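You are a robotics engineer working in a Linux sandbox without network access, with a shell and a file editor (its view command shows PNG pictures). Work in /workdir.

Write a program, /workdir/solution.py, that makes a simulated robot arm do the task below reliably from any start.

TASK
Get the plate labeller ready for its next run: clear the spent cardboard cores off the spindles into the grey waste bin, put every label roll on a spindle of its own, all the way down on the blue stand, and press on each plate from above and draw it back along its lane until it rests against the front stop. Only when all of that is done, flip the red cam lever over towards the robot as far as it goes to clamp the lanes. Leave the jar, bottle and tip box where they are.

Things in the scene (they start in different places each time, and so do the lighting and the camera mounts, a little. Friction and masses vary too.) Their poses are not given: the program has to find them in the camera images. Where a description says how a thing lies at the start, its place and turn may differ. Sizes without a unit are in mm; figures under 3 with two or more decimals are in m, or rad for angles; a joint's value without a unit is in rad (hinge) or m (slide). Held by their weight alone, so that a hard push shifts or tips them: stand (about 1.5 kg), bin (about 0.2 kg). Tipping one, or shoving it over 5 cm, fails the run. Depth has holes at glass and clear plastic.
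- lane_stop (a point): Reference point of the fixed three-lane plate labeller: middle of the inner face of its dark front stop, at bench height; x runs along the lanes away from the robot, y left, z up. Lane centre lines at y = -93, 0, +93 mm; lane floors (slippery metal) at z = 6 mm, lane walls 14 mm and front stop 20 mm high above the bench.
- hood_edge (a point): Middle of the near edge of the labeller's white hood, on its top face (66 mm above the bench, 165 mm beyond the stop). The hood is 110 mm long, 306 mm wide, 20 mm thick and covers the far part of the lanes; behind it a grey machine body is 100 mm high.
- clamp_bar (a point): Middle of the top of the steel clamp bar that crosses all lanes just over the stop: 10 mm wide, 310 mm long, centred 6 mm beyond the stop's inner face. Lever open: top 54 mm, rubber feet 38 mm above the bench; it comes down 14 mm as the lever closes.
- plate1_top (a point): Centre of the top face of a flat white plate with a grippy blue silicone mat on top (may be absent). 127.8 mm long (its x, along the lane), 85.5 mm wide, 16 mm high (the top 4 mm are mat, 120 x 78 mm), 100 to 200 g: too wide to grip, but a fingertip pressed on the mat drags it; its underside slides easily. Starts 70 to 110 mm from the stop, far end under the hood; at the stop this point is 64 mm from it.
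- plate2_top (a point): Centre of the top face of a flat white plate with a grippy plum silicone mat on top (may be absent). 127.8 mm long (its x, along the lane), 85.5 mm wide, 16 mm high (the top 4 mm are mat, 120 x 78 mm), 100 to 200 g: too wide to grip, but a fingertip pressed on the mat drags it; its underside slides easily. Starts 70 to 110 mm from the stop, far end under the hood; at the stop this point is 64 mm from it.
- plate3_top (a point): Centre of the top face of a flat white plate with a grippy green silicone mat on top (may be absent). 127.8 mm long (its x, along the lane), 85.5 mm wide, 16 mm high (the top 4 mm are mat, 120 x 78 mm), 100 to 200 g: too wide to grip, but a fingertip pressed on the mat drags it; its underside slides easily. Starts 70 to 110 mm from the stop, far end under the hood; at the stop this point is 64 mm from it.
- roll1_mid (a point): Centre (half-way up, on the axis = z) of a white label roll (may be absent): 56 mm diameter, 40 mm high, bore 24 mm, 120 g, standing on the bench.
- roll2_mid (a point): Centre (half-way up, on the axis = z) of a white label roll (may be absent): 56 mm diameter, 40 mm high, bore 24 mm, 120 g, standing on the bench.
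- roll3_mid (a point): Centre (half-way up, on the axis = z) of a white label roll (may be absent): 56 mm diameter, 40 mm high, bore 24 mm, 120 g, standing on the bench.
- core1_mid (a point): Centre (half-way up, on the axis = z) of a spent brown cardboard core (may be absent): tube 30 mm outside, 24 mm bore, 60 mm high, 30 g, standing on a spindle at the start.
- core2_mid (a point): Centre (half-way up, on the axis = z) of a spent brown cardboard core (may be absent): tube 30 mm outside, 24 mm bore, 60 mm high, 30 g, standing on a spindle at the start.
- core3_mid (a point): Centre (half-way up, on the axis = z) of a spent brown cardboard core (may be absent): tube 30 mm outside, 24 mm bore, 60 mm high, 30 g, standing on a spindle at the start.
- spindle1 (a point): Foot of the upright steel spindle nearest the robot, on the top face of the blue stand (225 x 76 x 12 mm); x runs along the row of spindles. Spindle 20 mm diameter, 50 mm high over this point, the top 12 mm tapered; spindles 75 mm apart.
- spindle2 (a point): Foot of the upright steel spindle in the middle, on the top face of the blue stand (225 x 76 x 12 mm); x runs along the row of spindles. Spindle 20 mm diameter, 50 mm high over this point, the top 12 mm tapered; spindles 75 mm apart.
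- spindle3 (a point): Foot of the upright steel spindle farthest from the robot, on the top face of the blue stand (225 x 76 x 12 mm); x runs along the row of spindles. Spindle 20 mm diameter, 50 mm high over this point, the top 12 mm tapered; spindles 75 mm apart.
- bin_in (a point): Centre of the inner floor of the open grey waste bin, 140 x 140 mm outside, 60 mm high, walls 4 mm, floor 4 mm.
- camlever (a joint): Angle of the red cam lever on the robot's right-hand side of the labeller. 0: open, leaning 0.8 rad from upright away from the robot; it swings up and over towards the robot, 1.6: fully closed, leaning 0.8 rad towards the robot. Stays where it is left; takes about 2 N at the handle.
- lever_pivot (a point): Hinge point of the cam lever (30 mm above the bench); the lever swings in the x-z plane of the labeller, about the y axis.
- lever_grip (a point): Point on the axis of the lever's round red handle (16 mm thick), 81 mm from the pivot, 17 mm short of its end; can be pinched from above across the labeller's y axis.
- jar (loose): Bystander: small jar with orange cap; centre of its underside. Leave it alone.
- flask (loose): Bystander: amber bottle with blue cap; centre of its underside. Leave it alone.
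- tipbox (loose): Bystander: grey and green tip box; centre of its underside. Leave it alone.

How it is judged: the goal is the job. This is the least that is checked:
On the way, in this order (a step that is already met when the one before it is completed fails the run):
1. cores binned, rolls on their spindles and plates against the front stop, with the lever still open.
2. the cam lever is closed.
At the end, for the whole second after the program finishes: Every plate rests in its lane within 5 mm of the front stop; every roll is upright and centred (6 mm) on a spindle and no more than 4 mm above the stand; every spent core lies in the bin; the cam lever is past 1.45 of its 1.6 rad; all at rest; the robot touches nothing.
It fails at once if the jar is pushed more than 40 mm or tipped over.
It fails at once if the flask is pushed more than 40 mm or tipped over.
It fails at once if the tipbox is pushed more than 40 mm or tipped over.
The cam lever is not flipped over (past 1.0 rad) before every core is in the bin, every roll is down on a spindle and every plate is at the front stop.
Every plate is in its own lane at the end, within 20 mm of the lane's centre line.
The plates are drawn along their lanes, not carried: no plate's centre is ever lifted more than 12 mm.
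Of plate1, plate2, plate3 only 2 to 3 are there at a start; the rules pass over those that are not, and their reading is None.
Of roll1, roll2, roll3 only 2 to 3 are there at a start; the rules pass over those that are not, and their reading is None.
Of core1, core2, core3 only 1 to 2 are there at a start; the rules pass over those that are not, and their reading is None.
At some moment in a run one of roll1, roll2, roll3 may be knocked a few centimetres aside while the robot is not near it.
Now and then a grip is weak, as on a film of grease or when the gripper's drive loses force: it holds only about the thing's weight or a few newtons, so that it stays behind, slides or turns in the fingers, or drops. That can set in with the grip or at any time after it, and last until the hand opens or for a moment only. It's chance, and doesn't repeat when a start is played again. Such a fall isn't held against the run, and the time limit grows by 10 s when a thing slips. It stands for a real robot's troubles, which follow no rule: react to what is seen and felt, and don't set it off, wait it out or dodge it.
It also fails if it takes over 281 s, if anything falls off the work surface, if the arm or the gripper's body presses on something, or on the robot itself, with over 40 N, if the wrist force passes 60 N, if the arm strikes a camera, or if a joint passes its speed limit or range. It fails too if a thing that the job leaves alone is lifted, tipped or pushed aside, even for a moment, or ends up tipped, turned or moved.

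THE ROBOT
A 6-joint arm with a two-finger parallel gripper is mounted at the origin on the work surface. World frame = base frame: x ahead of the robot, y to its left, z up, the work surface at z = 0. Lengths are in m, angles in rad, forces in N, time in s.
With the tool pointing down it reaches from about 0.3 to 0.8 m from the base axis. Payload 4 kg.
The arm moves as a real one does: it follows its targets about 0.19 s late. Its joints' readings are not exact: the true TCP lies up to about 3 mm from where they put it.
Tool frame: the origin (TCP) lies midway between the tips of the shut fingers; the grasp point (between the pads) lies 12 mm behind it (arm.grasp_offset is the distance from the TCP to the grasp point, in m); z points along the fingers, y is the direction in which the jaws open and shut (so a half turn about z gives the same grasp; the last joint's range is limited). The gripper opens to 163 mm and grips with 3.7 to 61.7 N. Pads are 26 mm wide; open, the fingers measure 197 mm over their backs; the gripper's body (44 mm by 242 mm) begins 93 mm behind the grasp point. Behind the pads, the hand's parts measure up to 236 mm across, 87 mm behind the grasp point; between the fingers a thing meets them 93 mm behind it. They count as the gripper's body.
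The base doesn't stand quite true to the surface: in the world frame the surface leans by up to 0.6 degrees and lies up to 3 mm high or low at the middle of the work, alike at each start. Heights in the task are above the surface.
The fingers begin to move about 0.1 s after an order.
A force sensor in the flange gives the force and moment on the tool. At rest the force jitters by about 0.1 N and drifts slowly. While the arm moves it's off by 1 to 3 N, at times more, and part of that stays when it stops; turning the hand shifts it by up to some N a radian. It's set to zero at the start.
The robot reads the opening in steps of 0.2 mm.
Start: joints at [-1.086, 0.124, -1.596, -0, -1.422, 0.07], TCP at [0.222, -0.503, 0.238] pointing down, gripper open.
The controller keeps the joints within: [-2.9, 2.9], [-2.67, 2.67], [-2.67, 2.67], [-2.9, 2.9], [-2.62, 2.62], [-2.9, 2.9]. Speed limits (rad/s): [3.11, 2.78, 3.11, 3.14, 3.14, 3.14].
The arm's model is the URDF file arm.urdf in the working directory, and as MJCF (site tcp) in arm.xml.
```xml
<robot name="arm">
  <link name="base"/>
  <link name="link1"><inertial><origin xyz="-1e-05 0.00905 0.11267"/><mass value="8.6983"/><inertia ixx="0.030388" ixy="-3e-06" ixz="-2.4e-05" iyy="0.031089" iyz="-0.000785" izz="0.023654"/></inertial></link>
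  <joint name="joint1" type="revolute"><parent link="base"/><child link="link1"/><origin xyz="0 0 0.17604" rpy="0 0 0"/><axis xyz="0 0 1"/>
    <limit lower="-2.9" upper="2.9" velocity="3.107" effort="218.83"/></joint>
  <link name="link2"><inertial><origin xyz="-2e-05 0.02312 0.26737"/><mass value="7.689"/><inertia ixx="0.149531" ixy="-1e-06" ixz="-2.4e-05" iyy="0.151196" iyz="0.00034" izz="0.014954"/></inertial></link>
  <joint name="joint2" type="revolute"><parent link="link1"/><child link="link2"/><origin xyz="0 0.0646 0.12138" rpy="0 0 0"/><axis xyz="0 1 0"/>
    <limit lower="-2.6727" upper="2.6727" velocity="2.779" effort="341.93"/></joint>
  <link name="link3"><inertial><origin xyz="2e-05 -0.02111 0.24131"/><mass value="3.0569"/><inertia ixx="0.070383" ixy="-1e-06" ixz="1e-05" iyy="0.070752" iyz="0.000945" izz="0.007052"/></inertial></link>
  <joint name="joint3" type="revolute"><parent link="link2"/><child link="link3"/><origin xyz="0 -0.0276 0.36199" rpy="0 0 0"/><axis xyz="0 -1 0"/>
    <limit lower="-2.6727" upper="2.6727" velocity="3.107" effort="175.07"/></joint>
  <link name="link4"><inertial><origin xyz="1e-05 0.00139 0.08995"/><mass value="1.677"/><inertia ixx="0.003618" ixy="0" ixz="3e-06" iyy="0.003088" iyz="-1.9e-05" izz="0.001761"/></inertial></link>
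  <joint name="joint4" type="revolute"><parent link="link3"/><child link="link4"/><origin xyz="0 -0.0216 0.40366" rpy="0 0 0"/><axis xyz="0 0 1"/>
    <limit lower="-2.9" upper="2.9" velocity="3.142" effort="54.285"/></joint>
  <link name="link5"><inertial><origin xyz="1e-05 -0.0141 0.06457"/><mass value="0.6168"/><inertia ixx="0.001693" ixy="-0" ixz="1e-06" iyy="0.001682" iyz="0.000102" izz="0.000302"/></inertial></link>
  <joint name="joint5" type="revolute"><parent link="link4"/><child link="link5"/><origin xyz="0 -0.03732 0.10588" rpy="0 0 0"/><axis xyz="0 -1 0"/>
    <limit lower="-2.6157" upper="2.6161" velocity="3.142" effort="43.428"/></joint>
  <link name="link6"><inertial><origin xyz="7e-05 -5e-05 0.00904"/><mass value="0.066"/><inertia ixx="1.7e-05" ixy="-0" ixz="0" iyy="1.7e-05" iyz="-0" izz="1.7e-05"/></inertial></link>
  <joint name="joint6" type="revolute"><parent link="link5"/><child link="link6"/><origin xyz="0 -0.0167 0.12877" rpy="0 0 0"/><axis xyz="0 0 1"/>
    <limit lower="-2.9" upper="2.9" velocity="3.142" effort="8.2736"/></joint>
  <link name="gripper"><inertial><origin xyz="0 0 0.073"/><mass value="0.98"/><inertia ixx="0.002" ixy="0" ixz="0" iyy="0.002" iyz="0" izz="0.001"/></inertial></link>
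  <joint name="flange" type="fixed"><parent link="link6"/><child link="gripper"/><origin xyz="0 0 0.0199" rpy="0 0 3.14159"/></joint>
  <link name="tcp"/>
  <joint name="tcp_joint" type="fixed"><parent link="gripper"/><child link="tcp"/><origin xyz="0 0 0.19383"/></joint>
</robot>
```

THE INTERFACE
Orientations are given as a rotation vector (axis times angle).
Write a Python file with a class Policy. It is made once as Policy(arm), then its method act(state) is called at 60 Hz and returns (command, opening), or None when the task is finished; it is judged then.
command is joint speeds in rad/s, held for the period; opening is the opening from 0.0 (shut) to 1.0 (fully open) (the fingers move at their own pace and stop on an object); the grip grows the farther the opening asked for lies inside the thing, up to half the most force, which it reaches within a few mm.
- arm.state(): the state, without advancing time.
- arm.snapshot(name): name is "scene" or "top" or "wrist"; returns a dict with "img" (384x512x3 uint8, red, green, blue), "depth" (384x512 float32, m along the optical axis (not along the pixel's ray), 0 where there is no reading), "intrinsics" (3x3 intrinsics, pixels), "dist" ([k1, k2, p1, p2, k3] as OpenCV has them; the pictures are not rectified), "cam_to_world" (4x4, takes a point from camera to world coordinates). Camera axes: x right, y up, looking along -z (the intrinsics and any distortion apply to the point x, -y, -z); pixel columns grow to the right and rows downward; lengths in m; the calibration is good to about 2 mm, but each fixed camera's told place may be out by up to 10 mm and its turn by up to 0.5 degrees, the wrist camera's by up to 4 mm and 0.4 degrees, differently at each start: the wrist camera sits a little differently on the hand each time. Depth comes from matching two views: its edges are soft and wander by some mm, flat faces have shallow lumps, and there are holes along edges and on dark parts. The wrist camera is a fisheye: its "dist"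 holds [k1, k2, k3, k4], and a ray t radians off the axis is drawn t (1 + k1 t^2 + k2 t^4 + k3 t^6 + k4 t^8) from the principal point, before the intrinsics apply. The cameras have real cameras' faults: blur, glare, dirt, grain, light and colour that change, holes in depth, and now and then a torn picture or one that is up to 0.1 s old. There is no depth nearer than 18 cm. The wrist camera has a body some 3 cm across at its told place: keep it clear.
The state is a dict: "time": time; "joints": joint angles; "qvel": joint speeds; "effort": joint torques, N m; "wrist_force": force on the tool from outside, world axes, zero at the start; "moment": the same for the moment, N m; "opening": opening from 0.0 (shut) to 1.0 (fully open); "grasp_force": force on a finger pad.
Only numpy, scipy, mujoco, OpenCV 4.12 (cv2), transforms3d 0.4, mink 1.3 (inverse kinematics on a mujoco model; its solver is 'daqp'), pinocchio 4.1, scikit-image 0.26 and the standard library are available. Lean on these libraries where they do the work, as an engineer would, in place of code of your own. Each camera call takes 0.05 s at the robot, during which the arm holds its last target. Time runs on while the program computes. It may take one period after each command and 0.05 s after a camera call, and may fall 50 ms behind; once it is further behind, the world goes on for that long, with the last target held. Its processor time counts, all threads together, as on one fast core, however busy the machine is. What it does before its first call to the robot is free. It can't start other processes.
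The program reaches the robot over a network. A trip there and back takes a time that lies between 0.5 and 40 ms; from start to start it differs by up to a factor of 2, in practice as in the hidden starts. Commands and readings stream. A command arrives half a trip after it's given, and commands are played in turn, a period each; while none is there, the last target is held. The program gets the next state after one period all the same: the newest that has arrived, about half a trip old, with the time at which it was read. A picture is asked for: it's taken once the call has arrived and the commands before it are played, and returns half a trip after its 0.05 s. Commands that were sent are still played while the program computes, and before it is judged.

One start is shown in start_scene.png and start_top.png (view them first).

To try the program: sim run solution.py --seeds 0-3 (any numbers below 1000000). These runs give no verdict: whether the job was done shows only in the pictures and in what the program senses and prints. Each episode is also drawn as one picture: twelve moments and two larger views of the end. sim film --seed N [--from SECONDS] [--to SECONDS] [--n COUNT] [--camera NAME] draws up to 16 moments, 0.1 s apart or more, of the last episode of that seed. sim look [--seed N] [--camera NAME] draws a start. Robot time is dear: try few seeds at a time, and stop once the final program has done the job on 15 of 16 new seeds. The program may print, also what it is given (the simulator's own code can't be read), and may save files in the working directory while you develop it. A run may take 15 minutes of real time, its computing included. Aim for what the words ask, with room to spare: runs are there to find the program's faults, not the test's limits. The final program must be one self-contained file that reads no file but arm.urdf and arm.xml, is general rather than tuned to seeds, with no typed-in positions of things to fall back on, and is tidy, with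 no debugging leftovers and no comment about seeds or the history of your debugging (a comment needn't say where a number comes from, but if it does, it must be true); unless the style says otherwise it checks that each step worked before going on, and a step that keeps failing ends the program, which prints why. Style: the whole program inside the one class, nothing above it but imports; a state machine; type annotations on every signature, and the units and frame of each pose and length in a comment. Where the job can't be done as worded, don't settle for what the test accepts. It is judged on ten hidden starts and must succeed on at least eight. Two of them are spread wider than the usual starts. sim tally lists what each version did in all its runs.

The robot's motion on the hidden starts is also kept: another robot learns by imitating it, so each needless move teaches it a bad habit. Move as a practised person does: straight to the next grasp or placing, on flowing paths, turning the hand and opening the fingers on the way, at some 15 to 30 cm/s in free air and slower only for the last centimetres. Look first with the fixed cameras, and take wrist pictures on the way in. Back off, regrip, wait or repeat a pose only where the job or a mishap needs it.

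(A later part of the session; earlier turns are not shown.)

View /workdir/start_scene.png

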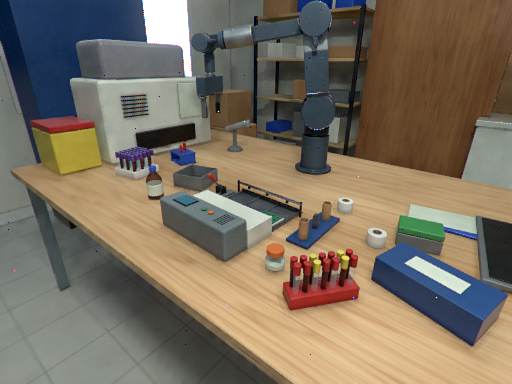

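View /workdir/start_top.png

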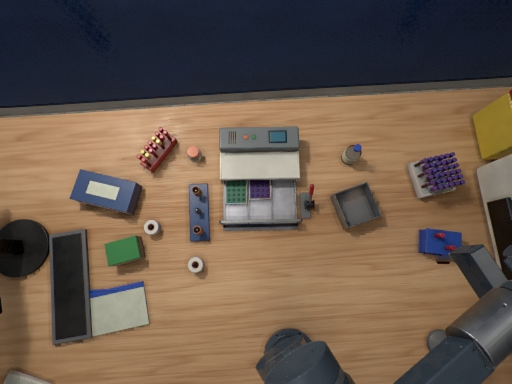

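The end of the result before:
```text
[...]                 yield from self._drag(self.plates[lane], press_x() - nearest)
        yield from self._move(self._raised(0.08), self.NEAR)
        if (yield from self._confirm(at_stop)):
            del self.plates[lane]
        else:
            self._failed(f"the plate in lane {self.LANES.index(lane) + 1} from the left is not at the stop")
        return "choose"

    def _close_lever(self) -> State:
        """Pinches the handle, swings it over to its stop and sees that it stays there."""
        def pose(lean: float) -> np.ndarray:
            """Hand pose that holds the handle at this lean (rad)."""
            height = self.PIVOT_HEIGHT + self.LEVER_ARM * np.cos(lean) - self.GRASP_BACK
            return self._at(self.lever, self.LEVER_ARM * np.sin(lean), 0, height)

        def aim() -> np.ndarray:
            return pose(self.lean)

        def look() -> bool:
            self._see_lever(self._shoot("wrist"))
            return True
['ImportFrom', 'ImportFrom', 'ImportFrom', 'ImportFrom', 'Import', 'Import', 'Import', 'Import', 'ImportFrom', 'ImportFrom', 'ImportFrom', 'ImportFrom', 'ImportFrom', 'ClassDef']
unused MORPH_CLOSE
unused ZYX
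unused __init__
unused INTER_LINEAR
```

```bash
cd /workdir && mv data/r* old/ && cat > dev/drop2.py <<'E'
import sys; sys.path.insert(0,'/workdir/dev')
import wrap, numpy as np
class Policy(wrap.Policy):
    """Test only: lets go of each roll while it is lowered on its spindle."""
    def __init__(self,arm):
        super().__init__(arm); self.levels=[0.092,0.080,0.072]; self.until=0; self.was=None
    def act(self,s):
        r=super().act(s)
        if r is None: return r
        if self.held is not None and self.held is not self.was and self.st=='_mount_roll' and self.eased and self.levels and self.hand[2]-self.stand.place[2]<self.levels[0] and self.hands[-1][2]<self.hands[0][2]-0.001:
            self.was=self.held; self.levels.pop(0); self.until=s['time']+0.08; self.w=s['opening']+0.008; print('%.1f DROP'%s['time'],self.hand[:3]); self.note('DROP')
        return (r[0],max(r[1],self.w)) if s['time']<self.until else r
E
sim run dev/drop2.py --seeds 16; f=$(ls data/r*.pkl); for t in $(grep DROP data/r*.txt | cut -d' ' -f1); do python dev/tab.py $f 3 $t $(python -c "print($t+0.8)"); done
```

```text
seed 16: ran (41.08 s, 0.29 s of it while the program computed)
  peaks (forces smoothed over 0.04 s; joint_speed as a share of its limit): {'wrist_N': 25.23, 'joint_speed': 0.31}
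  printed:
    data/r736535
    15.5 DROP [0.4649 0.2877 0.0947]
    15.7 s: lost hold of a roll
    20.0 DROP [0.5375 0.2912 0.0824]
    20.3 s: lost hold of a roll
    24.7 DROP [0.612  0.2864 0.0752]
    24.9 s: lost hold of a roll
    data/r736535 lean -0.799 ['roll', 'roll', 'roll'] 1 plates left {}
seed 16 drawn, picture: /workdir/pics/film_32_16.png
1 run

15.53 lead [464.8 293.1  67.1] hand [464.9  288.33  93.03] F [ 0.5  0.2 -0.3] g 12.9 o 54.5
15.57 lead [464.8 293.1  64.5] hand [465.35 289.99  88.62] F [ 0.3  0.5 -0.6] g 12.9 o 54.5
15.62 lead [464.8 293.1  60. ] hand [465.91 291.26  84.82] F [0.2 0.3 1.2] g 0.0 o 54.8
15.68 lead [464.8 293.1  84.4] hand [466.16 292.02  81.34] F [0.9 0.7 1.3] g 0.0 o 55.5
15.72 lead [464.8 293.1  93.6] hand [466.04 292.37  78.09] F [0.7 1.  0.5] g 0.0 o 54.8
15.78 lead [464.8 293.1 102.8] hand [465.2  292.11  76.36] F [-0.2  0.3 -0.6] g 0.0 o 54.8
15.82 lead [464.8 293.1 111.9] hand [465.05 292.26  76.58] F [0.2 0.8 0.2] g 0.0 o 59.2
15.88 lead [464.8 293.1 115. ] hand [464.17 291.86  77.45] F [1.  1.2 0.6] g 0.0 o 67.2
15.93 lead [464.8 293.1 115. ] hand [463.16 291.33  79.25] F [ 1.2 -0.2 -0.5] g 0.0 o 72.6
15.97 lead [464.8 293.1 115. ] hand [462.77 291.19  82.58] F [ 0.7  0.2 -0.6] g 0.0 o 75.3
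16.02 lead [464.8 293.1 115. ] hand [462.98 291.46  87.62] F [-0.3  0.6 -0.8] g 0.0 o 81.8
16.07 lead [464.8 293.1 115. ] hand [463.62 292.03  93.9 ] F [1.2 0.1 0.5] g 0.0 o 90.5
16.12 lead [464.8 293.1 115. ] hand [464.51 292.76 100.55] F [ 1.3  1.1 -0.3] g 0.0 o 96.7
16.18 lead [464.8 293.1 115. ] hand [465.4  293.48 106.58] F [0.3 1.  0.6] g 0.0 o 98.9
16.23 lead [464.8 293.1 115. ] hand [466.   293.96 111.11] F [ 0.  -0.   0.8] g 0.0 o 99.6

20.02 lead [537.9 289.3  55.6] hand [537.6  291.13  81.23] F [ 1.2  0.2 -0.1] g 15.2 o 56.3
20.07 lead [537.9 289.3  51. ] hand [537.68 290.82  77.8 ] F [-0.  -0.7  0.1] g 15.2 o 56.3
20.12 lead [537.9 289.3  46.5] hand [537.72 290.56  74.65] F [ 0.5 -0.6  0.8] g 3.3 o 56.8
20.18 lead [537.9 289.3  41.9] hand [537.88 290.39  71.64] F [-0.2  0.3  1.5] g 0.0 o 57.3
20.23 lead [537.9 289.3  37.4] hand [538.1  290.32  68.53] F [ 0.6 -0.3  1. ] g 0.0 o 56.7
20.27 lead [537.9 289.3  68.1] hand [538.35 290.26  65.12] F [ 0.6 -0.6  1.8] g 0.0 o 56.7
20.32 lead [537.9 289.3  76.9] hand [538.39 290.11  61.32] F [ 1.3 -0.4  1.3] g 0.0 o 56.8
20.38 lead [537.9 289.3  85.7] hand [537.51 289.4   58.84] F [-0.1 -1.   0.8] g 0.0 o 56.5
20.43 lead [537.9 289.3  94.5] hand [537.43 289.21  58.86] F [ 1.2 -0.2  2. ] g 0.0 o 60.9
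20.48 lead [537.9 289.3 103.3] hand [536.63 288.63  59.71] F [ 1.  -0.4  0.8] g 0.0 o 68.7
20.52 lead [537.9 289.3 112.1] hand [535.7  288.01  61.6 ] F [ 0.9 -0.5  0.8] g 0.0 o 73.9
20.57 lead [537.9 289.3 115. ] hand [535.36 287.76  65.08] F [ 0.8 -1.2  0.5] g 0.0 o 75.6
20.62 lead [537.9 289.3 115. ] hand [535.57 287.85  70.33] F [-0.5 -0.3  0.1] g 0.0 o 76.3
20.68 lead [537.9 289.3 115. ] hand [536.18 288.23  77.24] F [ 0.4 -1.7  1.5] g 0.0 o 77.3
20.73 lead [537.9 289.3 115. ] hand [537.02 288.74  85.25] F [1.  0.5 0.6] g 0.0 o 83.3
20.77 lead [537.9 289.3 115. ] hand [537.91 289.28  93.53] F [0.6 0.8 0.5] g 0.0 o 91.7

24.72 lead [612.7 285.7  48.3] hand [612.04 286.36  74.11] F [ 1.  -0.2  0.2] g 10.6 o 54.5
24.77 lead [612.7 285.7  43.8] hand [612.23 286.33  71.2 ] F [ 0.5 -0.7 -0.1] g 10.6 o 54.5
24.82 lead [612.7 285.7  39.2] hand [612.56 286.35  68.5 ] F [ 0.  -0.6  0.8] g 0.0 o 54.8
24.87 lead [612.7 285.7  68.7] hand [612.92 286.37  65.64] F [-0.7 -0.6  1.4] g 0.0 o 55.5
24.92 lead [612.7 285.7  78. ] hand [613.11 286.32  62.42] F [-0.  -0.5  0.7] g 0.0 o 54.8
24.97 lead [612.7 285.7  87.2] hand [612.38 285.78  60.22] F [-0.5 -0.7 -0.3] g 0.0 o 54.8
25.02 lead [612.7 285.7  96.5] hand [612.42 285.68  60.23] F [ 0.3 -0.5  1.3] g 0.0 o 59.2
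25.07 lead [612.7 285.7 105.7] hand [611.8  285.28  60.76] F [ 0.4 -0.6  0.6] g 0.0 o 67.2
25.12 lead [612.7 285.7 115. ] hand [610.75 284.61  62.27] F [ 0.2 -0.5 -0.3] g 0.0 o 72.6
25.17 lead [612.7 285.7 115. ] hand [610.12 284.26  65.43] F [-0.7 -0.  -0.5] g 0.0 o 74.4
25.22 lead [612.7 285.7 115. ] hand [610.16 284.24  70.67] F [-0.8 -0.6 -1.5] g 0.0 o 75.1
25.27 lead [612.7 285.7 115. ] hand [610.75 284.53  77.87] F [-0.9  0.2 -0.5] g 0.0 o 77.6
25.32 lead [612.7 285.7 115. ] hand [611.67 285.02  86.28] F [-1.7 -0.4  0.2] g 0.0 o 84.8
25.37 lead [612.7 285.7 115. ] hand [612.72 285.57  94.96] F [-1.5 -0.3  0.3] g 0.0 o 93.4
25.42 lead [612.7 285.7 115. ] hand [613.63 286.07 102.74] F [-0.4 -1.7  0.7] g 0.0 o 97.8
25.47 lead [612.7 285.7 115. ] hand [614.23 286.38 108.75] F [-0.4 -0.3  1.6] g 0.0 o 99.3
```

```bash
cd /workdir && mv data/r* old/; md5sum solution.py; sim run solution.py --seeds 100-103
```

```text
0227276385edbbf03518391c2c04f546  solution.py
seed 100: ran (44.28 s, 0.33 s of it while the program computed)
  peaks (forces smoothed over 0.04 s; joint_speed as a share of its limit): {'wrist_N': 28.79, 'joint_speed': 0.27}
seed 101: ran (47.18 s, 0.38 s of it while the program computed)
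  peaks (forces smoothed over 0.04 s; joint_speed as a share of its limit): {'wrist_N': 26.84, 'joint_speed': 0.28}
  printed:
    5.5 s: lost hold of a core
seed 102: ran (49.33 s, 0.4 s of it while the program computed)
  peaks (forces smoothed over 0.04 s; joint_speed as a share of its limit): {'wrist_N': 24.73, 'joint_speed': 0.46}
seed 103: ran (44.02 s, 0.4 s of it while the program computed)
  peaks (forces smoothed over 0.04 s; joint_speed as a share of its limit): {'wrist_N': 26.16, 'joint_speed': 0.49}
seed 100 drawn, picture: /workdir/pics/film_36_100.png
seed 101 drawn, picture: /workdir/pics/film_36_101.png
seed 102 drawn, picture: /workdir/pics/film_36_102.png
seed 103 drawn, picture: /workdir/pics/film_36_103.png
4 run
```

```bash
cd /workdir && cat > dev/ends.py <<'E'
import sys,cv2,numpy as np
rows=[]
for f in sys.argv[1:]:
    im=cv2.imread(f); w=im[675:,:600]; t=im[675:,600:]
    a=cv2.resize(w[70:290,20:460],None,fx=2,fy=2,interpolation=cv2.INTER_CUBIC); b=cv2.resize(t[130:350,130:530],None,fx=2,fy=2,interpolation=cv2.INTER_CUBIC)
    r=np.hstack([a,b]); cv2.putText(r,f[-7:-4],(5,25),0,0.9,(0,255,255),2); rows.append(r)
cv2.imwrite('pics/ends.png',np.vstack(rows))
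E
python dev/ends.py pics/film_36_10[0-3].png
```

View /workdir/pics/ends.png

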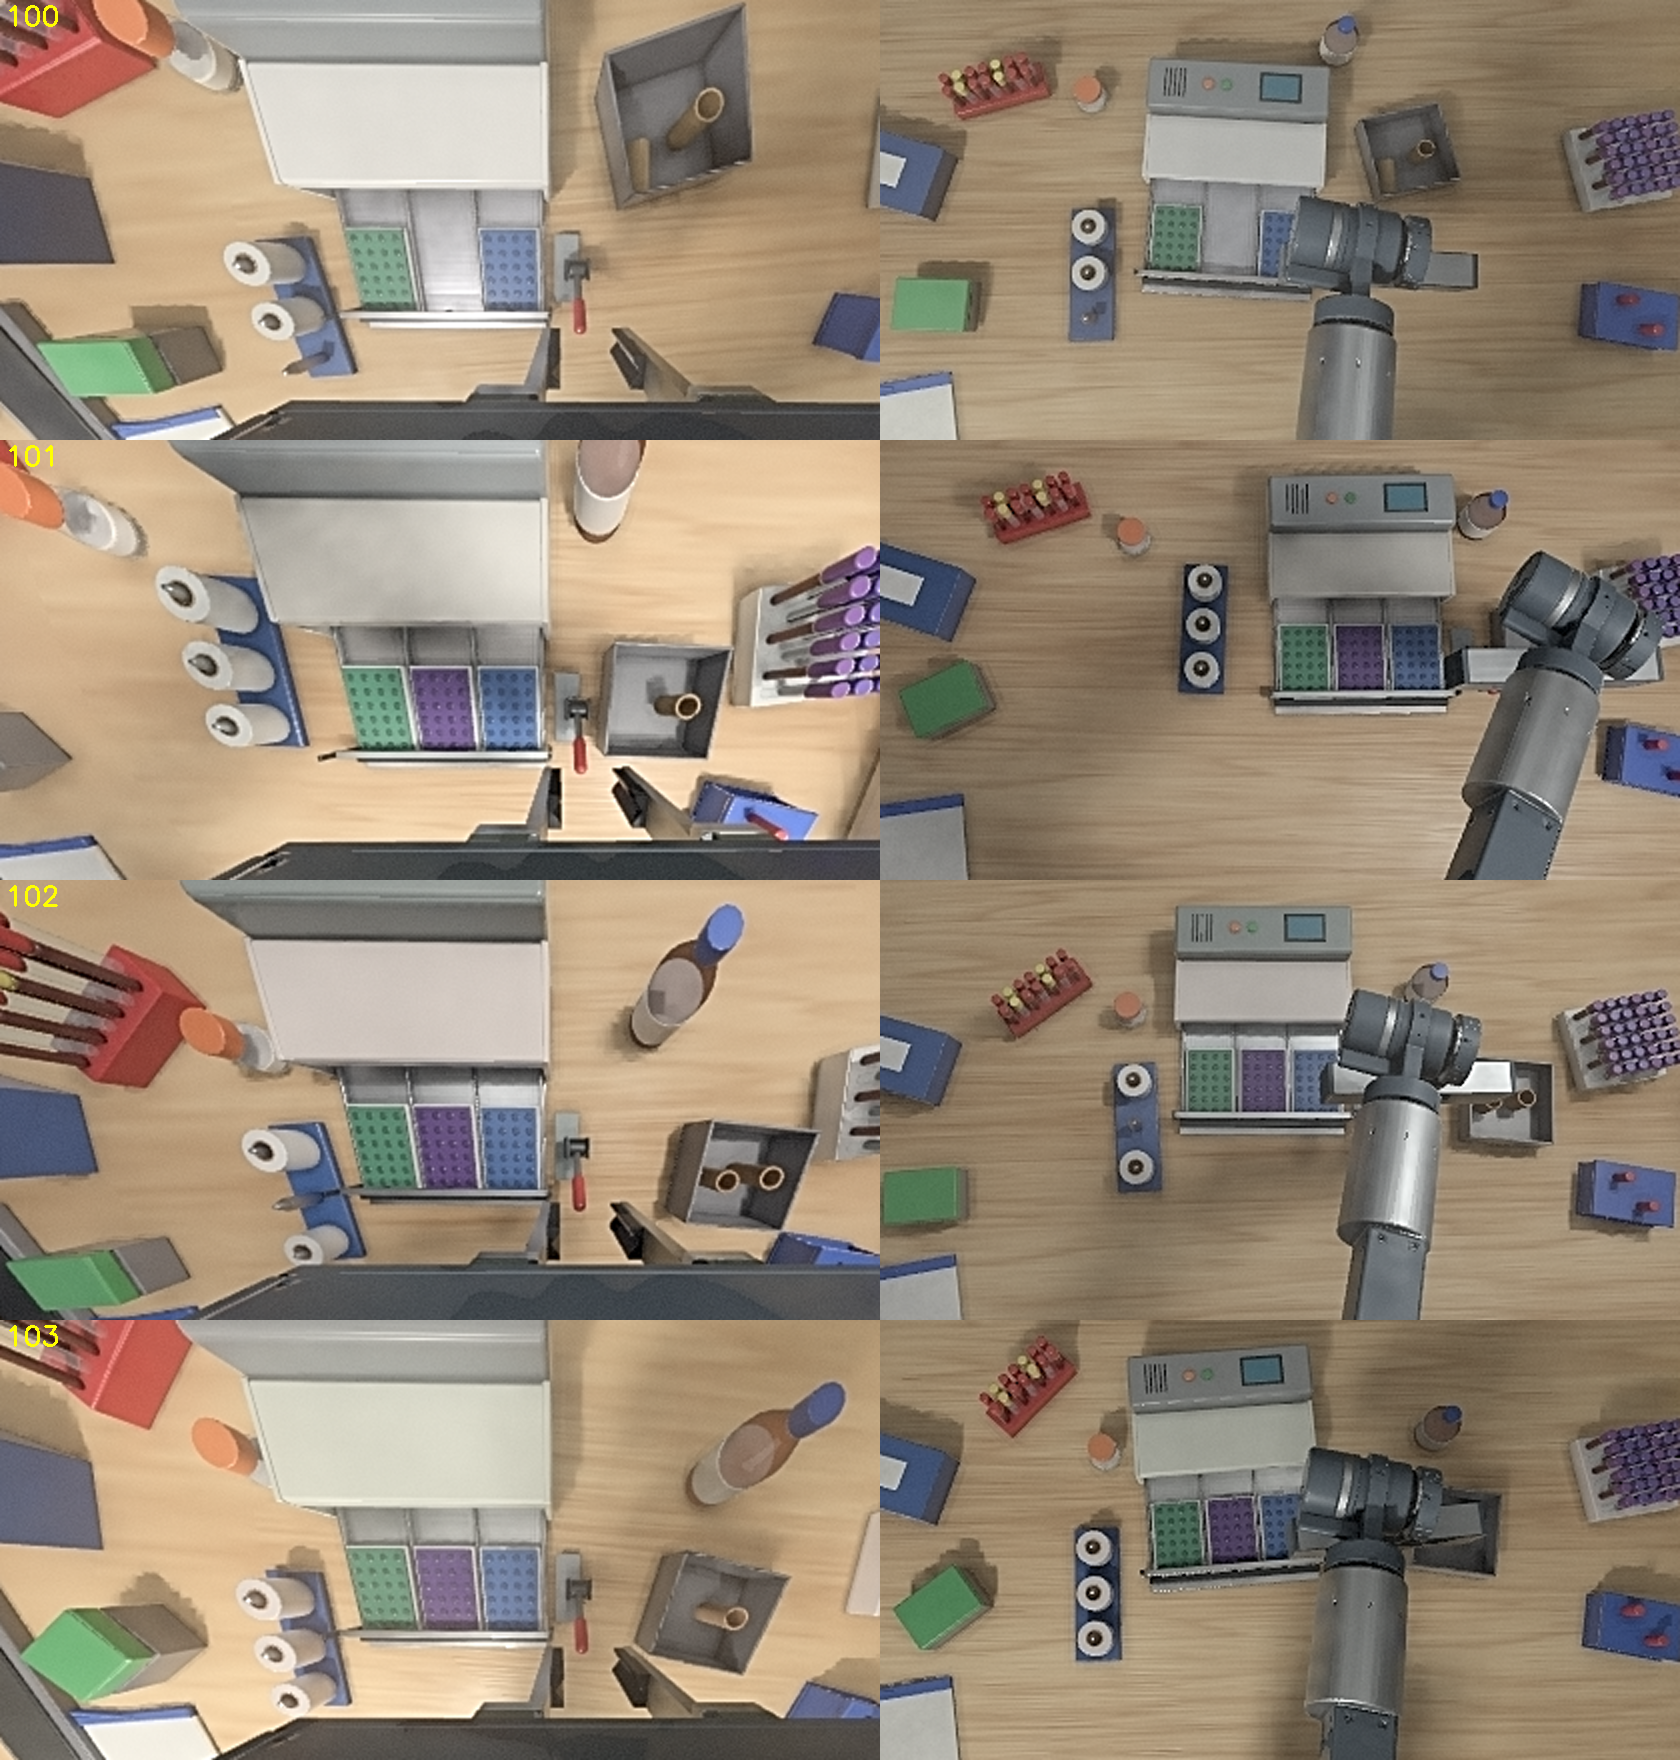

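```bash
cd /workdir && sim run solution.py --seeds 104-107 && python dev/ends.py pics/film_*_10[4-7].png
```

View /workdir/pics/ends.png

```text
seed 104: ran (40.49 s, 0.37 s of it while the program computed)
  peaks (forces smoothed over 0.04 s; joint_speed as a share of its limit): {'wrist_N': 25.69, 'joint_speed': 0.26}
seed 105: ran (53.07 s, 0.24 s of it while the program computed)
  peaks (forces smoothed over 0.04 s; joint_speed as a share of its limit): {'wrist_N': 26.28, 'joint_speed': 0.27}
  printed:
    21.0 s: lost hold of a roll
seed 106: ran (55.05 s, 0.28 s of it while the program computed)
  peaks (forces smoothed over 0.04 s; joint_speed as a share of its limit): {'wrist_N': 26.86, 'joint_speed': 0.46}
seed 107: ran (52.33 s, 0.23 s of it while the program computed)
  peaks (forces smoothed over 0.04 s; joint_speed as a share of its limit): {'wrist_N': 32.38, 'joint_speed': 0.51}
seed 104 drawn, picture: /workdir/pics/film_40_104.png
seed 105 drawn, picture: /workdir/pics/film_40_105.png
seed 106 drawn, picture: /workdir/pics/film_40_106.png
seed 107 drawn, picture: /workdir/pics/film_40_107.png
4 run
```

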